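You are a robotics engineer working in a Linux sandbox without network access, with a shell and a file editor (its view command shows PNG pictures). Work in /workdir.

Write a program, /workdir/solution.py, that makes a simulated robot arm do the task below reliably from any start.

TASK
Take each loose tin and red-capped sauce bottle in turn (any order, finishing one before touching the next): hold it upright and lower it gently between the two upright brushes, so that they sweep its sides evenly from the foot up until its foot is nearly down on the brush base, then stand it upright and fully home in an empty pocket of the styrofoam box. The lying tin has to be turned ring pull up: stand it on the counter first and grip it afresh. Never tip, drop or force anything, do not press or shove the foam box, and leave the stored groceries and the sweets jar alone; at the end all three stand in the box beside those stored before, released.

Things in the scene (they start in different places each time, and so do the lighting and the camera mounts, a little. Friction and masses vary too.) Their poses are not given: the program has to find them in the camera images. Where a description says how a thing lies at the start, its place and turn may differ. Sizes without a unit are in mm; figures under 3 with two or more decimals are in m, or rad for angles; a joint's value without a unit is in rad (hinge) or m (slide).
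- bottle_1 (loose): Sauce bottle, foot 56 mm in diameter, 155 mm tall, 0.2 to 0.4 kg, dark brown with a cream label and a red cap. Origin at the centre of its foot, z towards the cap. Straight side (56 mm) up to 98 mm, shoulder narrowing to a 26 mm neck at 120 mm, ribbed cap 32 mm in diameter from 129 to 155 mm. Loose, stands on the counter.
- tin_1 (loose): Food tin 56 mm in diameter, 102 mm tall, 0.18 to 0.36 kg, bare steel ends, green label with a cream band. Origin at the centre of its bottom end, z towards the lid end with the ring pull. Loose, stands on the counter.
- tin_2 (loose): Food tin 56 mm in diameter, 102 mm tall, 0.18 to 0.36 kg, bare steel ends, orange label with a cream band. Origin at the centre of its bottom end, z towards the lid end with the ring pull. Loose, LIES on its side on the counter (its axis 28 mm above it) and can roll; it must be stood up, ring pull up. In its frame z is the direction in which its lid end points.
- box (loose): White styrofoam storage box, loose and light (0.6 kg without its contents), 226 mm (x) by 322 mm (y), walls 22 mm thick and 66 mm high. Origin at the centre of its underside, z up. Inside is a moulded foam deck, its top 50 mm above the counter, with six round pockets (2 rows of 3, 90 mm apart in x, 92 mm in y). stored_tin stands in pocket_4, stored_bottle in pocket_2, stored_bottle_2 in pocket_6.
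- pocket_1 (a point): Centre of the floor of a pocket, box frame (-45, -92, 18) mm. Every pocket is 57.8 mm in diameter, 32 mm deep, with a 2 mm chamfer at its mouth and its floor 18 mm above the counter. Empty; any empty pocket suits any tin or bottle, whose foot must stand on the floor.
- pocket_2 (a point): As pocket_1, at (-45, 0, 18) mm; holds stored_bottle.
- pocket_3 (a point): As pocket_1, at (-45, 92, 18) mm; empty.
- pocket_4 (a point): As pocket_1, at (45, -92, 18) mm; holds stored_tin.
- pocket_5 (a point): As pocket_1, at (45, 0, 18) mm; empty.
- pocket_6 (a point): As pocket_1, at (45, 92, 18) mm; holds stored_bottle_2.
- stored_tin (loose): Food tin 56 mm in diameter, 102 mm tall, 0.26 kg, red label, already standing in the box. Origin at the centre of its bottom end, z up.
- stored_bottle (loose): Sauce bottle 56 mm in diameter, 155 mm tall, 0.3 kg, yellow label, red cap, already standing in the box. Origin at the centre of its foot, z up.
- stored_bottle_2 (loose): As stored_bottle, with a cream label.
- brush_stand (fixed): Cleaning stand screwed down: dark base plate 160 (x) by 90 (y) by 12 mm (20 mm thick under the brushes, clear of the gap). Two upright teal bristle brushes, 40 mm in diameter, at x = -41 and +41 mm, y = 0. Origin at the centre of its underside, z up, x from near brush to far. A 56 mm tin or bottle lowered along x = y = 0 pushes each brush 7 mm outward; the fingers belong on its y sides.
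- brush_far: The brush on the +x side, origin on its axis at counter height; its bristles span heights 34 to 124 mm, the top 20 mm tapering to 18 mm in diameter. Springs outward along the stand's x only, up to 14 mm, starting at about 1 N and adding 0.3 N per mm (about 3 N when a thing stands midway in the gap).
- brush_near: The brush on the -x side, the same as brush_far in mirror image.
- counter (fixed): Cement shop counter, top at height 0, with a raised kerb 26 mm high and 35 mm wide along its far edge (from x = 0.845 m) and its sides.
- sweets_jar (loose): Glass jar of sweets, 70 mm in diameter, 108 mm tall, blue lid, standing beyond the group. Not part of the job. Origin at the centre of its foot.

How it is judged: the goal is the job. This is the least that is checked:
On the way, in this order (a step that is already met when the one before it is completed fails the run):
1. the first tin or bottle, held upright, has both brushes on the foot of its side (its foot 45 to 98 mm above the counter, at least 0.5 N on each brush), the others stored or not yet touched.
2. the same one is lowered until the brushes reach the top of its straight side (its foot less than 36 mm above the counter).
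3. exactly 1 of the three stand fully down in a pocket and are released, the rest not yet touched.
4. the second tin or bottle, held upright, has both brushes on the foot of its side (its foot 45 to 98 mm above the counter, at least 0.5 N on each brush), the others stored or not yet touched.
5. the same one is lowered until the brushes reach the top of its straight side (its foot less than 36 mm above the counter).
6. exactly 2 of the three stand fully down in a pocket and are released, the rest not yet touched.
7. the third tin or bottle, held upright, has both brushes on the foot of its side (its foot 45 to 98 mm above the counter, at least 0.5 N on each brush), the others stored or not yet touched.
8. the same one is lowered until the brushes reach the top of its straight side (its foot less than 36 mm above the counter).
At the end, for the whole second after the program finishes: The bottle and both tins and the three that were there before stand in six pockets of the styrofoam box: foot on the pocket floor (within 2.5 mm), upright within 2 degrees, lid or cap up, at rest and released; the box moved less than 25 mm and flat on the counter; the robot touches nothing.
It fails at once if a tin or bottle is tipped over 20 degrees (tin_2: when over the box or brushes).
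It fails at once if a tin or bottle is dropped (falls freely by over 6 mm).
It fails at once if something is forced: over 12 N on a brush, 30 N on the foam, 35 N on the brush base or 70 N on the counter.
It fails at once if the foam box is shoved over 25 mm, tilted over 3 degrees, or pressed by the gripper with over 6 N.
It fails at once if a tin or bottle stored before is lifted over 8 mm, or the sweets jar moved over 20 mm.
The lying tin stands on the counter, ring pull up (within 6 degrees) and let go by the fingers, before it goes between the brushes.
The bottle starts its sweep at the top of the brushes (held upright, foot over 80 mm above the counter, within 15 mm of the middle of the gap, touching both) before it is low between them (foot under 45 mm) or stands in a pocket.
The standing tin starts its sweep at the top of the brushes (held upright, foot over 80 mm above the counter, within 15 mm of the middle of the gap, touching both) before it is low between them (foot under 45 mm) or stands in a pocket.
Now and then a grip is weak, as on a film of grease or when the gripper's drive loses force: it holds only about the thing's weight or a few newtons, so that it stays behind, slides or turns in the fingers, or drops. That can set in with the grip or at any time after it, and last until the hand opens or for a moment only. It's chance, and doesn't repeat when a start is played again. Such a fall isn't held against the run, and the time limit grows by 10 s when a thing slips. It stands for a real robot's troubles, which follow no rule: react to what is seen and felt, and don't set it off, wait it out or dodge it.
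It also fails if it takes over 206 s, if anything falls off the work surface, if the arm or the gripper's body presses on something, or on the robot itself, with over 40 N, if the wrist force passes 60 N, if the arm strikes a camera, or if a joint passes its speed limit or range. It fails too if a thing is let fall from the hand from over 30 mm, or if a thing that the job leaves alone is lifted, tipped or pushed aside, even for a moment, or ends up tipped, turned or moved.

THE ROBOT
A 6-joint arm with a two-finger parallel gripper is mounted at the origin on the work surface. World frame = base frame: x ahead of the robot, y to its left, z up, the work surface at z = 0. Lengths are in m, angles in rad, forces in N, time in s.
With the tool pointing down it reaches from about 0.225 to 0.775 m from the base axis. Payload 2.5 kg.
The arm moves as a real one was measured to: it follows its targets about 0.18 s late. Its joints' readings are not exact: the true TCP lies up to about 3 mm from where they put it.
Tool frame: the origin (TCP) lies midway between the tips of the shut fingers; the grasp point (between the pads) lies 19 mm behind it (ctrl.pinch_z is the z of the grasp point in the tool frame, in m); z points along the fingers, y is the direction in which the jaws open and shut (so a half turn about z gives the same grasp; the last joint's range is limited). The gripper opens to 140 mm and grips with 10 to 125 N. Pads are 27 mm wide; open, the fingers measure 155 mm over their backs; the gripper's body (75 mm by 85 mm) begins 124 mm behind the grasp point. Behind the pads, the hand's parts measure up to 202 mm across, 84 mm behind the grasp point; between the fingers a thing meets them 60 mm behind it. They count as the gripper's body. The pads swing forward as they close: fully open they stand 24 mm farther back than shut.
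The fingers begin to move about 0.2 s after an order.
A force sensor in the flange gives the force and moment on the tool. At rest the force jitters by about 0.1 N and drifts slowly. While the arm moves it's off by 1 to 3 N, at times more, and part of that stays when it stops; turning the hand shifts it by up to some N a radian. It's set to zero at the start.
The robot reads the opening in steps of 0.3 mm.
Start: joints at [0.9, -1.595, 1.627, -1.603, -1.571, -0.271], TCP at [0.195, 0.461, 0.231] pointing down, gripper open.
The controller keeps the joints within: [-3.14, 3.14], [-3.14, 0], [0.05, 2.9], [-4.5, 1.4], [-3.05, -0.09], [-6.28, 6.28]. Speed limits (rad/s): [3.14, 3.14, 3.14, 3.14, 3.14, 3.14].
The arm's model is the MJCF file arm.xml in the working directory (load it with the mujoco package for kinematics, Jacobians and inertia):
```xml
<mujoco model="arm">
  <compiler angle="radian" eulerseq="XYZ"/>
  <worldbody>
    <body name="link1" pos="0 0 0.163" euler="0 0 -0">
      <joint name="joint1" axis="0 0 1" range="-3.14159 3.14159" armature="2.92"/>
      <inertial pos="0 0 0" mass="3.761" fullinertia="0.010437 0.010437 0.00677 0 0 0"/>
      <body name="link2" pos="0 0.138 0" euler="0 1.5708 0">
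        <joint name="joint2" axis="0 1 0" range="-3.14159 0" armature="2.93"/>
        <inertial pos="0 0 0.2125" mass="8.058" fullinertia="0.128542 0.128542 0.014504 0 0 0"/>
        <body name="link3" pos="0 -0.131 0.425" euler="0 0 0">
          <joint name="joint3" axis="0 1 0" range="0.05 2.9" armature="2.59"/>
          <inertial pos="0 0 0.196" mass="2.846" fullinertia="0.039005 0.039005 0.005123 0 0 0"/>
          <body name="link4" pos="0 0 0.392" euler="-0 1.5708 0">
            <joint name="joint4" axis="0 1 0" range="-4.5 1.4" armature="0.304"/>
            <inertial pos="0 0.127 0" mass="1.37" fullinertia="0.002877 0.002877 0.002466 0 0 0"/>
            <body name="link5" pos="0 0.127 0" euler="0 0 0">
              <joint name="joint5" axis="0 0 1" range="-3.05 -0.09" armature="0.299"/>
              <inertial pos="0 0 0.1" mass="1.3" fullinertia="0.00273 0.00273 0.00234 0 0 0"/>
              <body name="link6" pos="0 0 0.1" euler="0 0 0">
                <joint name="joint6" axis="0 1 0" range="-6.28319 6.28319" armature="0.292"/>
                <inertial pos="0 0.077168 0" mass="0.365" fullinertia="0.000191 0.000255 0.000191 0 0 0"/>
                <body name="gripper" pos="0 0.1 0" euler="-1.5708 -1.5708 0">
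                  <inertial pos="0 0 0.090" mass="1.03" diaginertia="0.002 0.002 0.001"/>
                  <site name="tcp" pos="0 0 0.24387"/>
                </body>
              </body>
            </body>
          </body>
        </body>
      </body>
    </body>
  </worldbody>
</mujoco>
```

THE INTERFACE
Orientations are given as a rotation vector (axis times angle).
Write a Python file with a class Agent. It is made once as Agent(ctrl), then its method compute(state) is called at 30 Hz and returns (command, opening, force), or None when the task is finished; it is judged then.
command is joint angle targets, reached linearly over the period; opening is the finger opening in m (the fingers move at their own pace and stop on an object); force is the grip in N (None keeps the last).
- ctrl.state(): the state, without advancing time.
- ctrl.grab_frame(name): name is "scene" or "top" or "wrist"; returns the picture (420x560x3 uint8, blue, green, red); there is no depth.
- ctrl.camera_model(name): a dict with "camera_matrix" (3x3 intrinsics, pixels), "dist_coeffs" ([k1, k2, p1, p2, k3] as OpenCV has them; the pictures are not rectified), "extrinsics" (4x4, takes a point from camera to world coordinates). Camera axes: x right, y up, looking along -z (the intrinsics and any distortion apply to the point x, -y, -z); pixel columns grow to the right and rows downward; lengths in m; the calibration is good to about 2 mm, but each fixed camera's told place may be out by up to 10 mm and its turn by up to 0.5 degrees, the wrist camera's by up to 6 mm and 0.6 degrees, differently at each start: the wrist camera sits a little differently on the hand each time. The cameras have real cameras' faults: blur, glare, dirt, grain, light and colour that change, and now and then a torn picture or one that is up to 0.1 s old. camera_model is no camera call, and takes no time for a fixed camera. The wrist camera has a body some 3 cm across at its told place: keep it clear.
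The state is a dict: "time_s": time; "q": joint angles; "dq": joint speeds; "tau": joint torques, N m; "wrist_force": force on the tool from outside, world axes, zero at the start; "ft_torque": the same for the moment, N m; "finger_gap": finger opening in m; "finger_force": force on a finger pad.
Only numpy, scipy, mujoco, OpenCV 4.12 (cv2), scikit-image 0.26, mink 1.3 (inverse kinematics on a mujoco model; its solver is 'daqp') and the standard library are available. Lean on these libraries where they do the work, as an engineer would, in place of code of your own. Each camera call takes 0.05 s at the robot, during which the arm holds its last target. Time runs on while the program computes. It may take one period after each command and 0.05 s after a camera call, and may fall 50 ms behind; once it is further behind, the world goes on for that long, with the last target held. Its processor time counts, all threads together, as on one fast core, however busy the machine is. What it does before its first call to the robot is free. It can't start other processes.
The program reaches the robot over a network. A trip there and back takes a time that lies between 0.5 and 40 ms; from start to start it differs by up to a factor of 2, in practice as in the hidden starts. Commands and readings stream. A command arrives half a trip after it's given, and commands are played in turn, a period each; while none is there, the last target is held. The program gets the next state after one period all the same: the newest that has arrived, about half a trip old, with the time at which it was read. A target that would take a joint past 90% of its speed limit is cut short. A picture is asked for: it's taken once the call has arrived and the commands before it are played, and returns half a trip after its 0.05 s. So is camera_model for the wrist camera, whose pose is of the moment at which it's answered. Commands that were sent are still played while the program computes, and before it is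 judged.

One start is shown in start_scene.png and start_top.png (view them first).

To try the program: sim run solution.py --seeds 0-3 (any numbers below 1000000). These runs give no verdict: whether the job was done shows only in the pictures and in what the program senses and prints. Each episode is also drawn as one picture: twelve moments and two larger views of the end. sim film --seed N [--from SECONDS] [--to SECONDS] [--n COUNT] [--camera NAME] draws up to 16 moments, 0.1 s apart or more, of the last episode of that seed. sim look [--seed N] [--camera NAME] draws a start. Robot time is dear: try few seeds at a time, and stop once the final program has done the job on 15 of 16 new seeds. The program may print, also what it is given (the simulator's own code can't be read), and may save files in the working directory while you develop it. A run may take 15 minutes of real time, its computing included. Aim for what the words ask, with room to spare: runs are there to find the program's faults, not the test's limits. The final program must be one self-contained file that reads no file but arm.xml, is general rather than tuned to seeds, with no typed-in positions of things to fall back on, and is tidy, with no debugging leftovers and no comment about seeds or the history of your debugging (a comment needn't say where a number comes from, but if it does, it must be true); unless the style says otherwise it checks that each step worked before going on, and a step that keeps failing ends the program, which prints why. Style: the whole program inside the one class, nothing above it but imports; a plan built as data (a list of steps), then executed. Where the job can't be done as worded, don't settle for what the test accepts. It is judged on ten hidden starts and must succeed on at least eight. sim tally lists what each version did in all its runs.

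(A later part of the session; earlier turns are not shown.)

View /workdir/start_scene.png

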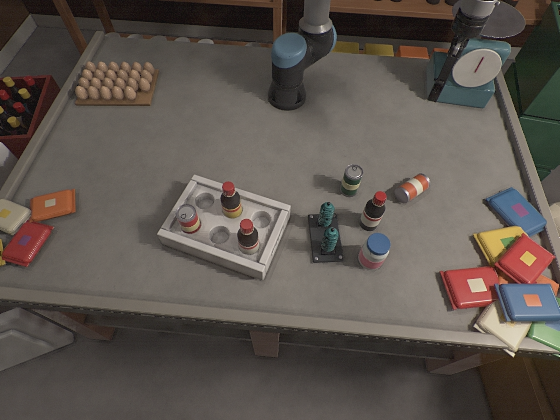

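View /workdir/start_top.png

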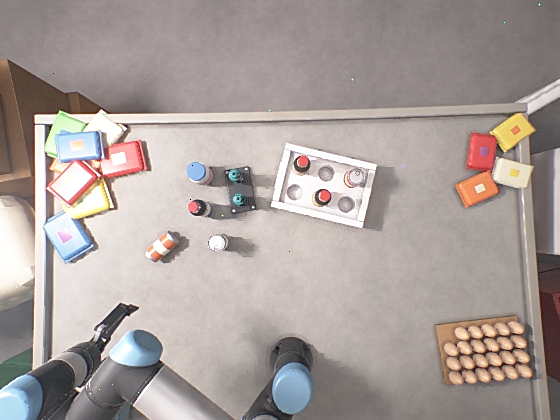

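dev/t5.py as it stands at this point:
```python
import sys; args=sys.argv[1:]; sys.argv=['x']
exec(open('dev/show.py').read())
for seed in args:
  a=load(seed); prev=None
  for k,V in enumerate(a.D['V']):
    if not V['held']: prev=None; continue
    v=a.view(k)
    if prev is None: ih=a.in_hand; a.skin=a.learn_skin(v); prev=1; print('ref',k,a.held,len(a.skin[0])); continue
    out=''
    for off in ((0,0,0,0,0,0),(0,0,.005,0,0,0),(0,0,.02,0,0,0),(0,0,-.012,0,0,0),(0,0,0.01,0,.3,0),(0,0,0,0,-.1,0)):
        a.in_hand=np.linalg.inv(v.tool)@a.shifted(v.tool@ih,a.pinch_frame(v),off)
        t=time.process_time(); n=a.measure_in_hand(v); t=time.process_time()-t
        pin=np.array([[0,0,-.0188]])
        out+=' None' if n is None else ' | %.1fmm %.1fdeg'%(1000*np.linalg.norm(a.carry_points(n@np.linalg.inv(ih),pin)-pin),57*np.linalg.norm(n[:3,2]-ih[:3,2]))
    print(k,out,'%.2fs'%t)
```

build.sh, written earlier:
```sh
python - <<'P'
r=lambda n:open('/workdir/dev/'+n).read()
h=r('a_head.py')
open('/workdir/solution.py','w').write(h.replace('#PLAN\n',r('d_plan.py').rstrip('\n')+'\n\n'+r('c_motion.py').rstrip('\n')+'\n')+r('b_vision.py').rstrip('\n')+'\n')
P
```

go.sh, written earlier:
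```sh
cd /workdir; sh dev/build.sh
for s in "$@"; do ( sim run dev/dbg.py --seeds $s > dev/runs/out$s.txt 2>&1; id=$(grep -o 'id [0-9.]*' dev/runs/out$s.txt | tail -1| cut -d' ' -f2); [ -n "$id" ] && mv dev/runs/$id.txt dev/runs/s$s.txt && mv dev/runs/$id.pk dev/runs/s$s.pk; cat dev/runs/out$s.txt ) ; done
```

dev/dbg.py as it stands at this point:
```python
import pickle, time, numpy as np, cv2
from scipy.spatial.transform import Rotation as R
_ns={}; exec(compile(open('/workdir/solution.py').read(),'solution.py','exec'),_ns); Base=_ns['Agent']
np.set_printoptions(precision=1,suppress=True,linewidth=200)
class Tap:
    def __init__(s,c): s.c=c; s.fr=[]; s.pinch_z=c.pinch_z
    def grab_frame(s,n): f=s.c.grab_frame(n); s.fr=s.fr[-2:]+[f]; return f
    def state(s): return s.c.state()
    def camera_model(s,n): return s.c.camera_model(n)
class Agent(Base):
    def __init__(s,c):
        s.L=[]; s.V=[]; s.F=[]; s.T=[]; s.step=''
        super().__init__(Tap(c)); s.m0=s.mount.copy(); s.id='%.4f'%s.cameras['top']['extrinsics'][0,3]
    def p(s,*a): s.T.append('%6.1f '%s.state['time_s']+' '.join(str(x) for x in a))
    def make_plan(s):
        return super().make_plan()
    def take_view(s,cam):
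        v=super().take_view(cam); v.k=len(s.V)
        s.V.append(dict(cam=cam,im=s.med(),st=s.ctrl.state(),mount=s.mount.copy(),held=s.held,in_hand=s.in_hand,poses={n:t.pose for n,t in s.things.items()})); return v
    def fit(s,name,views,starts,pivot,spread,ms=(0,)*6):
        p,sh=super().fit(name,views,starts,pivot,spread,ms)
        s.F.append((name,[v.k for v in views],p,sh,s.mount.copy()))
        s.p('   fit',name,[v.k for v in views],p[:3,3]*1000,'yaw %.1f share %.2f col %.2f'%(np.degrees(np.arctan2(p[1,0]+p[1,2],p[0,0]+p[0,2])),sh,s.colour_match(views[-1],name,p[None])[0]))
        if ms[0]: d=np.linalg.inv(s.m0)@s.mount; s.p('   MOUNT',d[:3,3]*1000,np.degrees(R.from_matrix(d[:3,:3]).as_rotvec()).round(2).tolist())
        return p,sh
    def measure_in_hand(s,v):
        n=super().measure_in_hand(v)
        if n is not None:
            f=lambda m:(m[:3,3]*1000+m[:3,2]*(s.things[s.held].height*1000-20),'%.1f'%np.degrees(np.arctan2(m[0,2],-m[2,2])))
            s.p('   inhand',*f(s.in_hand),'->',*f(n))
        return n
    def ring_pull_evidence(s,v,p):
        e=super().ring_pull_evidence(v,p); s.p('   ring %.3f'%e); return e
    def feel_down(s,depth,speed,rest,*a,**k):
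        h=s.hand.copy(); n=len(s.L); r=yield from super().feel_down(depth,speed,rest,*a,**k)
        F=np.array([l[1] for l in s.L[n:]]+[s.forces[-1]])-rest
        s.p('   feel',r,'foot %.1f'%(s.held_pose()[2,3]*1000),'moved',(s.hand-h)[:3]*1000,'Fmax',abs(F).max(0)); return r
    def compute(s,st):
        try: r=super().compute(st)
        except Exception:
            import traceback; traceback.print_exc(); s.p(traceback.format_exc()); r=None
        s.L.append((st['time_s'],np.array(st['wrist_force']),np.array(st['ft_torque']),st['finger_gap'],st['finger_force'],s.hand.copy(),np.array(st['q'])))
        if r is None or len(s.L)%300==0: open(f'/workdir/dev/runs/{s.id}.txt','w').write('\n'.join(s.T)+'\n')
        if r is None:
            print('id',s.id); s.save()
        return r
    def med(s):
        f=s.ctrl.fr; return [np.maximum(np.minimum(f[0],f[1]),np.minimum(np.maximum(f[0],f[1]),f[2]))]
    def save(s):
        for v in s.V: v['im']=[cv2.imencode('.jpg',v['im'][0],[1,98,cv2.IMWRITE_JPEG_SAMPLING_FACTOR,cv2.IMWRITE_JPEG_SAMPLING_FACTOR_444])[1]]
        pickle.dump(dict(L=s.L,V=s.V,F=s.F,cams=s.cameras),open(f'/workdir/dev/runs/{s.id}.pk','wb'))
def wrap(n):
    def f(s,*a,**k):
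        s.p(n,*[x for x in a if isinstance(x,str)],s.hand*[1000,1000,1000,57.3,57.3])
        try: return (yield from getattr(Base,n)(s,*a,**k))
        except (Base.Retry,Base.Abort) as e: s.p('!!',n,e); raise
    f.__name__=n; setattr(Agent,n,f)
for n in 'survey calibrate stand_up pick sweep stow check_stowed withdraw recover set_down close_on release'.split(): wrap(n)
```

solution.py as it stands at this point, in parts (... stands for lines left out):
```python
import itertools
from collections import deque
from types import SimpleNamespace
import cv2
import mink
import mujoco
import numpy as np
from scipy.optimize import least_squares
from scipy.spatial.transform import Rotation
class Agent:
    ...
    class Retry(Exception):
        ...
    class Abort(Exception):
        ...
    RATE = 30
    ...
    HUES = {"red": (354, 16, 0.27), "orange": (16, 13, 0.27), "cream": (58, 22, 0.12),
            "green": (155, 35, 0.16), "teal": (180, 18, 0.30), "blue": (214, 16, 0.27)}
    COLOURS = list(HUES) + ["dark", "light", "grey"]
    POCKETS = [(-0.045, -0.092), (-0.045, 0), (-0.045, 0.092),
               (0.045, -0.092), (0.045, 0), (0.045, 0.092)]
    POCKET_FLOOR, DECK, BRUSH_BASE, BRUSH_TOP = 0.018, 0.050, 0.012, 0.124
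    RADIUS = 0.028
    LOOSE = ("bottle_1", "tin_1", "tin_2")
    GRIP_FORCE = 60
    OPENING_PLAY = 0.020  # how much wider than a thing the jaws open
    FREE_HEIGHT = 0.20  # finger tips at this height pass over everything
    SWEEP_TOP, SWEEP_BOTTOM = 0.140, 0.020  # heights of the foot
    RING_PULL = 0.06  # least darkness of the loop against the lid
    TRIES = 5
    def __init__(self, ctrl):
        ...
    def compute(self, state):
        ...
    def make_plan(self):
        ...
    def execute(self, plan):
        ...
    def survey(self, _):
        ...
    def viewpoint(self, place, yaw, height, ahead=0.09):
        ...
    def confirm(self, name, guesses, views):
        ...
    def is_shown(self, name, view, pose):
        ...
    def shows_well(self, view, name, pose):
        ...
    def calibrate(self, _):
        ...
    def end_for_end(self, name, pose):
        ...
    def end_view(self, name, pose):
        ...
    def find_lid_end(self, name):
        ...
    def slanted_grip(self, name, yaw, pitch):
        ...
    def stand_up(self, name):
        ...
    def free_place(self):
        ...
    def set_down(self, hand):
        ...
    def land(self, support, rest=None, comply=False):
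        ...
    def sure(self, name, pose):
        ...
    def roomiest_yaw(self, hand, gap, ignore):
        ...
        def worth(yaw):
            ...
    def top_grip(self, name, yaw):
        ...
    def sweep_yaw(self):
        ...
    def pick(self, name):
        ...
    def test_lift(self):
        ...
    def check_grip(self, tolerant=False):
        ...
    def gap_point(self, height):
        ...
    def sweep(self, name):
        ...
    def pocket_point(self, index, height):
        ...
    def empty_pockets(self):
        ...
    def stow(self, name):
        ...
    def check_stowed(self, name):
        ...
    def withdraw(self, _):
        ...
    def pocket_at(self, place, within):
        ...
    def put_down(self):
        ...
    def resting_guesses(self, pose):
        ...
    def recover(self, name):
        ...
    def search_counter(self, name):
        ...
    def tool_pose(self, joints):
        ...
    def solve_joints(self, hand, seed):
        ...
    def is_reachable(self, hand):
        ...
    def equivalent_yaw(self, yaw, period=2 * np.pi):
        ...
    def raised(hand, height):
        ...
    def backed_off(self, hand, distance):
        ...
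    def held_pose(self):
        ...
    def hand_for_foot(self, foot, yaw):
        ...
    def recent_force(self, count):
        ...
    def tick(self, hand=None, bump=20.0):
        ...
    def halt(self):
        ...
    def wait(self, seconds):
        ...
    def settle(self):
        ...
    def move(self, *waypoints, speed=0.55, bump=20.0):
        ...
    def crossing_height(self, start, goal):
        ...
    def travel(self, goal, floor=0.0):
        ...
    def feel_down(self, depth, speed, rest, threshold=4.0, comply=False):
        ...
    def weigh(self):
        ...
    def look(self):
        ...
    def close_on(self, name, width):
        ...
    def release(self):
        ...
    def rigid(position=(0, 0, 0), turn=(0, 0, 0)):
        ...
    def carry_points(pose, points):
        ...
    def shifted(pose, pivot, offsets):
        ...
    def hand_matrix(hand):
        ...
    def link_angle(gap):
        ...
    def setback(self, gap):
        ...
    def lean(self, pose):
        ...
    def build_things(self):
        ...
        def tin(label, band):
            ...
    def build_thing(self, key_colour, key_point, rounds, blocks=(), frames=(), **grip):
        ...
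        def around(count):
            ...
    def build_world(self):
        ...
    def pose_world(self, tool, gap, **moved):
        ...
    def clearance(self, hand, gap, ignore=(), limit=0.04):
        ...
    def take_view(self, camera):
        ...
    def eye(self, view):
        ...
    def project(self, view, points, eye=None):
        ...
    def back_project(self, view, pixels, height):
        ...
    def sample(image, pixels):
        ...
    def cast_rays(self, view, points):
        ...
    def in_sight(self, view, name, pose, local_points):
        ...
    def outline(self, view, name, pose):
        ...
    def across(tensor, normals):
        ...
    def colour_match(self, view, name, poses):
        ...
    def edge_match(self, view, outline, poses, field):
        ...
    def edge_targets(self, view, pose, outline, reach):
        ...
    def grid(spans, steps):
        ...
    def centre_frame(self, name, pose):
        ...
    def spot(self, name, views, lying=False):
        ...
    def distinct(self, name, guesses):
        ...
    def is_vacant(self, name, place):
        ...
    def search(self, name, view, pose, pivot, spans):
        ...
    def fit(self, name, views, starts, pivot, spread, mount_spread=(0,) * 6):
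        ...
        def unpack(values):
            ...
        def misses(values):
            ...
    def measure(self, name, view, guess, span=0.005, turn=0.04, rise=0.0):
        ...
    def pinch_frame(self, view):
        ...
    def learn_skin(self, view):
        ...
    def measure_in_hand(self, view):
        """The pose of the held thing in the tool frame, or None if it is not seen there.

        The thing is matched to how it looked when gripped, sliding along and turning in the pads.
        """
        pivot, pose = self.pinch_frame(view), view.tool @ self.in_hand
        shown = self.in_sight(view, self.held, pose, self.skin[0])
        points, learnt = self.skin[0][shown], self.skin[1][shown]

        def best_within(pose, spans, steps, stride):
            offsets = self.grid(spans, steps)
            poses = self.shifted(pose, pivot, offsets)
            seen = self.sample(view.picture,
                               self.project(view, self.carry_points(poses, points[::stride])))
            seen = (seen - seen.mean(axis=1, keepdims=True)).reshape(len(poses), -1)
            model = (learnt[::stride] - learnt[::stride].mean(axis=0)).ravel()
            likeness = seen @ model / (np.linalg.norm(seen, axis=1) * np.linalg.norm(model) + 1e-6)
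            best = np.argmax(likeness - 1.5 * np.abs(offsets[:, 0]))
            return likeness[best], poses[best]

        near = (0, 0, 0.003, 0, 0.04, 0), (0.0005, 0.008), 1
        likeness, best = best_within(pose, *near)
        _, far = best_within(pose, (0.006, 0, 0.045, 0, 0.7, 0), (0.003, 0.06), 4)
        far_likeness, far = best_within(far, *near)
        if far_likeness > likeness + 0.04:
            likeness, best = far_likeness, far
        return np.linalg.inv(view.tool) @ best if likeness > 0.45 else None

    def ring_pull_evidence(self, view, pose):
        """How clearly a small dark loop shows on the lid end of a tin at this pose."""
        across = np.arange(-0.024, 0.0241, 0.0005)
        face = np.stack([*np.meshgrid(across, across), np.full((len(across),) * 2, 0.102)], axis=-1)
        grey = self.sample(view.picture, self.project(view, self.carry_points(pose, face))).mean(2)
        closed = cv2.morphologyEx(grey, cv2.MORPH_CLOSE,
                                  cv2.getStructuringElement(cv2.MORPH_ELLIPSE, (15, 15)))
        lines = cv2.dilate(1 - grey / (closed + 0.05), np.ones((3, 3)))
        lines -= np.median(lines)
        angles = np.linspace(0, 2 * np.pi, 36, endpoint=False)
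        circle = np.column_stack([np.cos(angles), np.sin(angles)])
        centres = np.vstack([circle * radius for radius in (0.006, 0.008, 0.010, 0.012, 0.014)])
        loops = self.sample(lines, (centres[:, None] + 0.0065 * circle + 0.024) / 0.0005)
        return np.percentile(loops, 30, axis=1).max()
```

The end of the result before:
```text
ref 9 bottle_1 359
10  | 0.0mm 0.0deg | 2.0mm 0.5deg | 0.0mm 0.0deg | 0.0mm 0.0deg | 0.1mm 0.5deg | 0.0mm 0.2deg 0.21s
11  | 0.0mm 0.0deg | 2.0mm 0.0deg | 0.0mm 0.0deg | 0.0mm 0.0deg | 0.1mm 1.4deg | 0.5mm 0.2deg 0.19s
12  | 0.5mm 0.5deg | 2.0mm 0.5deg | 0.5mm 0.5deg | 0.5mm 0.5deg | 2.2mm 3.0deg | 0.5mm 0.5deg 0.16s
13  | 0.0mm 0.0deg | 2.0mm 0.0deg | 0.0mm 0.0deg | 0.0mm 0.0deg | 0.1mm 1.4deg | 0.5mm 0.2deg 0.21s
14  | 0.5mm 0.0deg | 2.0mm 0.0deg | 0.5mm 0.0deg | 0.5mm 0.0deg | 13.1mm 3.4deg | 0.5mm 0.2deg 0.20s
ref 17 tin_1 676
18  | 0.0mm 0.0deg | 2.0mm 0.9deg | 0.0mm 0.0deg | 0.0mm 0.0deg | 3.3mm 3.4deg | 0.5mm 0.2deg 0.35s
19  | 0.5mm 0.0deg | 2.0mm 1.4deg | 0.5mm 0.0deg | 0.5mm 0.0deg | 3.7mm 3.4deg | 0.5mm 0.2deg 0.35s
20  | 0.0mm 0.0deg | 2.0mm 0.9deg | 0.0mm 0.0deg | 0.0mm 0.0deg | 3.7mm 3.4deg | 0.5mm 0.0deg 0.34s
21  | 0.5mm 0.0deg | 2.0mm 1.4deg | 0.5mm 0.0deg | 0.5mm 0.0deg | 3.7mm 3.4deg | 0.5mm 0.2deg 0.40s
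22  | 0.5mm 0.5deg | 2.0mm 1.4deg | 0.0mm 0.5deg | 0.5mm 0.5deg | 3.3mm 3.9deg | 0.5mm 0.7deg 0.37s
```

```bash
cd /workdir; python - <<'E'
p='dev/b_vision.py'; s=open(p).read()
i=s.index('        near = (0, 0, 0.003'); j=s.index('    def ring_pull_evidence')
s=s[:i]+'''        likeness, best = best_within(pose, (0, 0, 0.004, 0, 0.05, 0), (0.0005, 0.008), 1)
        if likeness < 0.93:
            _, far = best_within(pose, (0.006, 0, 0.045, 0, 0.7, 0), (0.003, 0.06), 4)
            _, far = best_within(far, (0.003, 0, 0.006, 0, 0.09, 0), (0.001, 0.03), 3)
            far_likeness, far = best_within(far, (0, 0, 0.002, 0, 0.03, 0), (0.0005, 0.008), 1)
            if far_likeness > likeness + 0.03:
                likeness, best = far_likeness, far
        return np.linalg.inv(view.tool) @ best if likeness > 0.45 else None

'''+s[j:]
open(p,'w').write(s)
p='dev/dbg.py'; s=open(p).read()
s=s.replace("""_ns={}; exec(compile(open('/workdir/solution.py').read(),""","""_ns={}; exec(compile(open('/workdir/solution.py').read().replace('        return np.linalg.inv(view.tool) @ best if','        self.lk=likeness\\n        return np.linalg.inv(view.tool) @ best if'),""")
s=s.replace("'->',*f(n))","'->',*f(n),'like %.2f'%s.lk)\n        else: s.p('   inhand none like %.2f'%s.lk)")
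open(p,'w').write(s)
E
sh dev/build.sh; python dev/t5.py 0 | head -3; sh dev/go.sh 0 9 6; for s in 0 9 6; do grep -E "inhand|feel|ring|MOUNT|!!" dev/runs/s$s.txt | cut -c1-110; done
```

```text
ref 9 bottle_1 359
10  | 0.0mm 0.0deg | 1.0mm 0.5deg | 0.0mm 0.0deg | 8.0mm 1.4deg | 3.7mm 0.5deg | 2.0mm 3.0deg 0.03s
11  | 0.0mm 0.0deg | 1.0mm 0.0deg | 0.0mm 0.0deg | 0.0mm 0.0deg | 0.1mm 1.3deg | 3.2mm 0.6deg 0.27s
seed 0: ran (127.11 s, 2.82 s of it while the program computed)
  peaks (forces smoothed over 0.04 s; joint_speed as a share of its limit): {'wrist_N': 14.75, 'joint_speed': 0.72}
  printed:
    62.6 s, check_stowed tin_1: it does not stand home in the pocket
    66.2 s, stand_up tin_2: a pose is out of the arm's reach
    104.2 s, stow tin_2: it slid 2 mm and turned 3 degrees in the fingers
    Done: all three were swept and stand in the box.
    id 0.4626
seed 0 drawn, picture: /workdir/pics/film_27_0.png
1 run
seed 9: ran (77.94 s, 2.17 s of it while the program computed)
  peaks (forces smoothed over 0.04 s; joint_speed as a share of its limit): {'wrist_N': 21.11, 'joint_speed': 0.66}
  printed:
    55.5 s, stow tin_1: it is not seen between the fingers
    59.1 s, stow tin_1: the hand met something unexpected
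    75.4 s, stow tin_1: it is not seen between the fingers
    75.9 s, stow tin_1: it is not seen between the fingers
    76.3 s, stow tin_1: it is not seen between the fingers
    Stopped: tin_1 failed 5 times.
    id 0.4551
seed 9 drawn, picture: /workdir/pics/film_28_9.png
1 run
seed 6: ran (136.13 s, 2.67 s of it while the program computed)
  peaks (forces smoothed over 0.04 s; joint_speed as a share of its limit): {'wrist_N': 29.4, 'joint_speed': 0.85}
  printed:
    23.6 s, sweep bottle_1: it slid 4 mm and turned 0 degrees in the fingers
    57.9 s, stow bottle_1: it sticks in the pocket
    80.2 s, stow tin_1: the hand met something unexpected
    80.5 s, stow tin_1: the hand met something unexpected
    98.1 s, stand_up tin_1: a pose is out of the arm's reach
    131.2 s, stow tin_1: it slid 11 mm and turned 40 degrees in the fingers
    134.4 s, stow tin_1: it is not seen between the fingers
    Stopped: tin_1 failed 5 times.
    id 0.4775
seed 6 drawn, picture: /workdir/pics/film_29_6.png
1 run
   4.4    ring 0.181
  13.0    MOUNT [-3.2  3.   2. ] [0.14, -0.44, -0.25]
  18.9    inhand [ -0.8   0.8 -13.6] -0.0 -> [ -0.8   0.8 -13.6] 0.0 like 1.00
  21.2    inhand [ -0.8   0.8 -13.6] -0.0 -> [ -0.8   0.8 -13.1] -0.0 like 0.97
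  25.2    feel False foot 20.0 moved [   0.    0. -115.] Fmax [1.7 1.1 5.3]
  25.4    inhand [ -0.8   0.8 -13.6] -0.0 -> [ -0.8   0.8 -14.1] -0.5 like 0.94
  27.7    inhand [ -0.8   0.8 -13.6] -0.0 -> [ -0.8   0.8 -13.1] -0.0 like 0.97
  30.9    inhand [ -0.8   0.8 -13.6] -0.0 -> [ -0.8   0.8 -14.1] -0.5 like 0.92
  33.9    feel False foot 43.0 moved [  0.   0. -12.] Fmax [0.8 1.1 0.6]
  34.0    inhand [ -0.8   0.8 -13.6] -0.0 -> [ -0.8   0.8 -13.6] 0.5 like 0.91
  35.4    feel False foot 23.0 moved [  0.   0. -20.] Fmax [0.8 1.2 0.9]
  36.5    feel True foot 18.3 moved [ 0.   0.3 -4.7] Fmax [0.7 2.2 5.9]
  40.8    ring 0.250
  44.0    inhand [ -0.    0.6 -24.7] -0.0 -> [ -0.    0.6 -24.7] -0.0 like 1.00
  46.1    inhand [ -0.    0.6 -24.7] -0.0 -> [ -0.    0.6 -24.2] -0.0 like 0.91
  50.3    feel False foot 20.0 moved [   0.    0. -115.] Fmax [1.1 1.5 5.2]
  50.4    inhand [ -0.    0.6 -24.7] -0.0 -> [ -0.    0.6 -25.2] -0.0 like 0.90
  52.9    inhand [ -0.    0.6 -24.7] -0.0 -> [ -0.    0.6 -24.2] -0.0 like 0.91
  55.4    inhand [ -0.    0.6 -24.7] -0.0 -> [  0.1   0.6 -25.7] 0.9 like 0.86
  58.4    feel False foot 43.0 moved [  0.   0. -12.] Fmax [0.9 1.  0.5]
  58.5    inhand [ -0.    0.6 -24.7] -0.0 -> [  0.1   0.6 -25.7] 0.9 like 0.87
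  60.0    feel False foot 23.0 moved [  0.   0. -20.] Fmax [0.8 1.5 0.7]
  61.1    feel True foot 18.6 moved [ 0.   0.2 -4.4] Fmax [2.  1.5 8.1]
  62.6 !! check_stowed it does not stand home in the pocket
  64.0    ring 0.201
  66.2 !! stand_up a pose is out of the arm's reach
  71.3    ring 0.220
  76.1    inhand [-18.7   0.9 -33.3] -50.0 -> [-18.7   0.9 -33.3] -50.0 like 1.00
  79.7    inhand [-18.7   0.9 -33.3] -50.0 -> [-18.5   0.9 -34.4] -47.7 like 0.72
  81.5    feel False foot 5.0 moved [  0.   0. -15.] Fmax [0.9 0.7 0.7]
  82.2    feel True foot 2.6 moved [ 0.  -0.  -2.4] Fmax [0.7 1.9 6.7]
  86.0    ring 0.312
  89.2    inhand [  0.1   0.3 -24.7] 0.0 -> [  0.1   0.3 -24.7] 0.0 like 1.00
  91.5    inhand [  0.1   0.3 -24.7] 0.0 -> [  0.2   0.3 -25.2] 0.5 like 0.95
  95.5    feel False foot 20.0 moved [   0.    0. -115.] Fmax [1.3 1.4 4.4]
  95.6    inhand [  0.1   0.3 -24.7] 0.0 -> [  0.1   0.3 -25.2] 0.0 like 0.94
  97.9    inhand [  0.1   0.3 -24.7] 0.0 -> [  0.2   0.3 -25.2] 0.5 like 0.95
 101.2    inhand [  0.1   0.3 -24.7] 0.0 -> [  0.2   0.3 -25.7] 0.9 like 0.75
 104.2    feel False foot 43.0 moved [  0.   0. -12.] Fmax [0.6 0.8 0.7]
 104.2    inhand [  0.1   0.3 -24.7] 0.0 -> [  0.4   0.3 -27.2] 2.8 like 0.72
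 104.2 !! stow it slid 2 mm and turned 3 degrees in the fingers
 104.8    inhand [  0.4   0.3 -27.2] 2.8 -> [  0.4   0.3 -27.2] 2.8 like 0.72
 107.3    inhand [  0.4   0.3 -27.2] 2.8 -> [  0.1   0.3 -25.7] 0.9 like 0.75
 108.5    feel True foot 6.6 moved [  0.2   0.1 -13.4] Fmax [ 1.1  4.4 14.6]
 110.8    ring 0.160
 112.1    ring 0.153
 115.2    inhand [  0.6   0.3 -24.7] 0.0 -> [  0.5   0.3 -24.2] -0.5 like 1.00
 117.5    inhand [  0.6   0.3 -24.7] 0.0 -> [  0.5   0.3 -23.7] -0.9 like 0.95
 120.4    feel False foot 43.0 moved [  0.   0. -12.] Fmax [0.7 0.8 0.9]
 120.5    inhand [  0.6   0.3 -24.7] 0.0 -> [  0.6   0.3 -24.7] 0.0 like 0.95
 121.9    feel False foot 23.0 moved [  0.   0. -20.] Fmax [0.8 0.9 1.1]
 123.1    feel True foot 18.3 moved [-0.1 -0.  -4.7] Fmax [3.  1.1 7.9]
   4.7    ring 0.225
  13.7    MOUNT [-2.7  1.3  1.6] [-0.41, 0.14, -0.28]
  19.6    inhand [  0.6   0.1 -13.6] -0.0 -> [  0.6   0.1 -13.6] -0.0 like 1.00
  21.7    inhand [  0.6   0.1 -13.6] -0.0 -> [  0.6   0.1 -13.6] -0.0 like 0.93
  25.8    feel False foot 20.0 moved [   0.    0. -115.] Fmax [1.  1.9 6.1]
  25.9    inhand [  0.6   0.1 -13.6] -0.0 -> [  0.6   0.1 -14.1] -0.0 like 0.89
  28.3    inhand [  0.6   0.1 -13.6] -0.0 -> [  0.6   0.1 -13.6] -0.0 like 0.93
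  31.4    inhand [  0.6   0.1 -13.6] -0.0 -> [  0.6   0.1 -16.1] -0.5 like 0.80
  34.5    feel False foot 43.0 moved [  0.   0. -12.] Fmax [0.7 0.7 0.6]
  34.5    inhand [  0.6   0.1 -13.6] -0.0 -> [  0.6   0.1 -14.6] -0.0 like 0.82
  36.0    feel False foot 23.0 moved [  0.   0. -20.] Fmax [0.6 0.6 0.7]
  37.0    feel True foot 18.4 moved [-0.   0.1 -4.6] Fmax [0.7 1.2 6.5]
  41.1    ring 0.314
  44.3    inhand [  1.1   0.5 -24.7] -0.0 -> [  1.1   0.5 -24.7] 0.0 like 1.00
  46.6    inhand [  1.1   0.5 -24.7] -0.0 -> [  1.1   0.5 -24.2] -0.5 like 0.96
  50.6    feel False foot 20.0 moved [   0.    0. -115.] Fmax [1.2 1.1 4. ]
  50.7    inhand [  1.1   0.5 -24.7] -0.0 -> [  1.    0.5 -24.2] -0.9 like 0.97
  53.0    inhand [  1.1   0.5 -24.7] -0.0 -> [  1.    0.5 -24.2] -0.9 like 0.95
  55.5    inhand none like 0.45
  55.5 !! stow it is not seen between the fingers
  56.0    inhand [  1.1   0.5 -24.7] -0.0 -> [-13.5   0.5 -45.6] -40.9 like 0.45
  59.1 !! set_down the hand met something unexpected
  59.1 !! recover the hand met something unexpected
  60.3    inhand [-13.5   0.5 -45.6] -40.9 -> [  1.4   0.4 -23.7] -27.0 like 0.69
  61.9    inhand [  1.4   0.4 -23.7] -27.0 -> [  0.9   0.4 -24. ] 0.3 like 0.59
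  64.3    feel False foot 5.0 moved [  0.   0. -15.] Fmax [0.7 0.4 0.9]
  65.6    feel True foot -0.6 moved [-0.   0.  -5.6] Fmax [1.4 0.9 7.5]
  67.8    ring 0.293
  69.9    ring 0.387
  73.1    inhand [  0.5   0.5 -24.7] -0.0 -> [  0.5   0.5 -24.7] -0.0 like 1.00
  75.4    inhand none like 0.44
  75.4 !! stow it is not seen between the fingers
  75.9    inhand none like 0.43
  75.9 !! recover it is not seen between the fingers
  76.3    inhand none like 0.44
  76.3 !! recover it is not seen between the fingers
   5.6    ring 0.259
  15.0    MOUNT [-2.2  0.6 -0.2] [0.18, -0.11, -0.15]
  20.9    inhand [ -0.1   0.7 -13.6] -0.0 -> [ -0.1   0.7 -13.1] -0.0 like 1.00
  23.6    inhand [ -0.1   0.7 -13.6] -0.0 -> [-0.2  0.7 -9.6] 0.5 like 0.96
  23.6 !! sweep it slid 4 mm and turned 0 degrees in the fingers
  24.0    inhand [-0.2  0.7 -9.6] 0.5 -> [-0.2  0.7 -9.1] 0.5 like 0.94
  29.1    feel False foot 17.0 moved [   0.    0. -119.] Fmax [1.2 2.1 6.5]
  30.9    feel True foot 8.9 moved [-0.1  0.2 -8.1] Fmax [0.7 2.  6.5]
  37.9    inhand [ -0.8   0.7 -13.6] 0.0 -> [ -0.8   0.7 -13.6] -0.0 like 0.99
  39.4    inhand [ -0.8   0.7 -13.6] 0.0 -> [ -0.9   0.7 -13.6] 0.9 like 0.97
  43.5    feel False foot 20.0 moved [   0.    0. -115.] Fmax [0.8 1.  6.4]
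  43.6    inhand [ -0.8   0.7 -13.6] 0.0 -> [ -0.8   0.7 -14.1] 0.0 like 0.99
  46.0    inhand [ -0.8   0.7 -13.6] 0.0 -> [ -0.9   0.7 -13.6] 0.5 like 0.97
  49.1    inhand [ -0.8   0.7 -13.6] 0.0 -> [ -1.1   0.7 -16.7] 2.3 like 0.87
  50.8    feel True foot 54.2 moved [-0.1  0.1 -0.8] Fmax [1.  0.4 6.9]
  51.8    feel True foot 54.1 moved [-0.1  0.1 -0.9] Fmax [0.8 0.5 5.4]
  52.9    feel True foot 53.8 moved [-0.1  0.  -1.2] Fmax [1.7 0.5 5.7]
  55.4    feel False foot 43.0 moved [ -0.1  -0.2 -12. ] Fmax [2.1 2.3 3.7]
  56.4    inhand [ -1.1   0.7 -16.7] 2.3 -> [ -1.    0.7 -18.2] 2.8 like 0.88
  57.9    feel True foot 23.7 moved [ -0.1  -0.3 -19.3] Fmax [1.9 2.4 6.8]
  57.9 !! stow it sticks in the pocket
  58.1    inhand [ -1.1   0.7 -16.7] 2.3 -> [ -1.    0.7 -17.7] 2.8 like 0.89
  58.7    feel True foot 23.6 moved [ 0.3 -0.2 -0.1] Fmax [0.3 0.8 6.6]
  63.3    ring 0.427
  67.5    inhand [ -0.    0.6 -24.7] -0.0 -> [ -0.    0.6 -24.7] -0.0 like 0.99
  69.8    inhand [ -0.    0.6 -24.7] -0.0 -> [  0.    0.6 -24.7] 0.5 like 0.97
  73.8    feel False foot 20.0 moved [   0.    0. -115.] Fmax [1.2 1.4 4.3]
  73.9    inhand [ -0.    0.6 -24.7] -0.0 -> [ -0.    0.6 -24.7] -0.0 like 0.95
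  76.2    inhand [ -0.    0.6 -24.7] -0.0 -> [  0.    0.6 -24.7] 0.5 like 0.97
  78.6    inhand [ -0.    0.6 -24.7] -0.0 -> [ -6.8   0.6 -10.9] -46.0 like 0.76
  80.2 !! stow the hand met something unexpected
  80.5 !! recover the hand met something unexpected
  80.9    inhand [ -6.8   0.6 -10.9] -46.0 -> [-5.1  0.6 -9.1] -43.2 like 0.70
  83.4    inhand [-5.1  0.6 -9.1] -43.2 -> [ -7.3   0.6 -11.8] -46.0 like 0.66
  85.2    feel False foot 5.0 moved [  0.   0. -15.] Fmax [1.  0.9 0.5]
  87.9    feel False foot -7.0 moved [  0.   0. -12.] Fmax [1.2 0.5 0.9]
  88.0    inhand [ -7.3   0.6 -11.8] -46.0 -> [ -6.6   0.6 -11.1] -43.2 like 0.71
  88.8    feel True foot -9.6 moved [ 0.   0.1 -1.7] Fmax [1.2 2.  5.7]
  98.1 !! stand_up a pose is out of the arm's reach
 102.9    ring 0.001
 105.7    ring 0.287
 110.5    inhand [ 18.2   0.9 -32.9] 50.0 -> [ 18.2   0.9 -32.9] 50.0 like 0.99
 114.2    inhand [ 18.2   0.9 -32.9] 50.0 -> [ 18.1   0.9 -33.8] 48.2 like 0.46
 115.5    feel False foot 5.0 moved [  0.   0. -15.] Fmax [0.4 0.7 0.7]
 116.9    feel True foot -1.0 moved [ 0.   0.1 -6. ] Fmax [2.6 0.6 8.9]
 121.0    ring 0.413
 125.2    inhand [ -0.1   0.7 -24.7] -0.0 -> [ -0.1   0.7 -24.7] -0.0 like 0.99
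 127.6    inhand [ -0.1   0.7 -24.7] -0.0 -> [-11.3   0.7  -3.1] -29.3 like 0.47
 131.1    feel False foot 43.0 moved [  0.   0. -12.] Fmax [1.2 0.7 1. ]
 131.2    inhand [-11.3   0.7  -3.1] -29.3 -> [-11.9   0.7  -6.2] 11.5 like 0.74
 131.2 !! stow it slid 11 mm and turned 40 degrees in the fingers
 131.7    inhand [-11.9   0.7  -6.2] 11.5 -> [-12.    0.7  -6.3] 11.9 like 0.73
 134.4    inhand none like 0.14
 134.4 !! set_down it is not seen between the fingers
 134.4 !! recover it is not seen between the fingers
```

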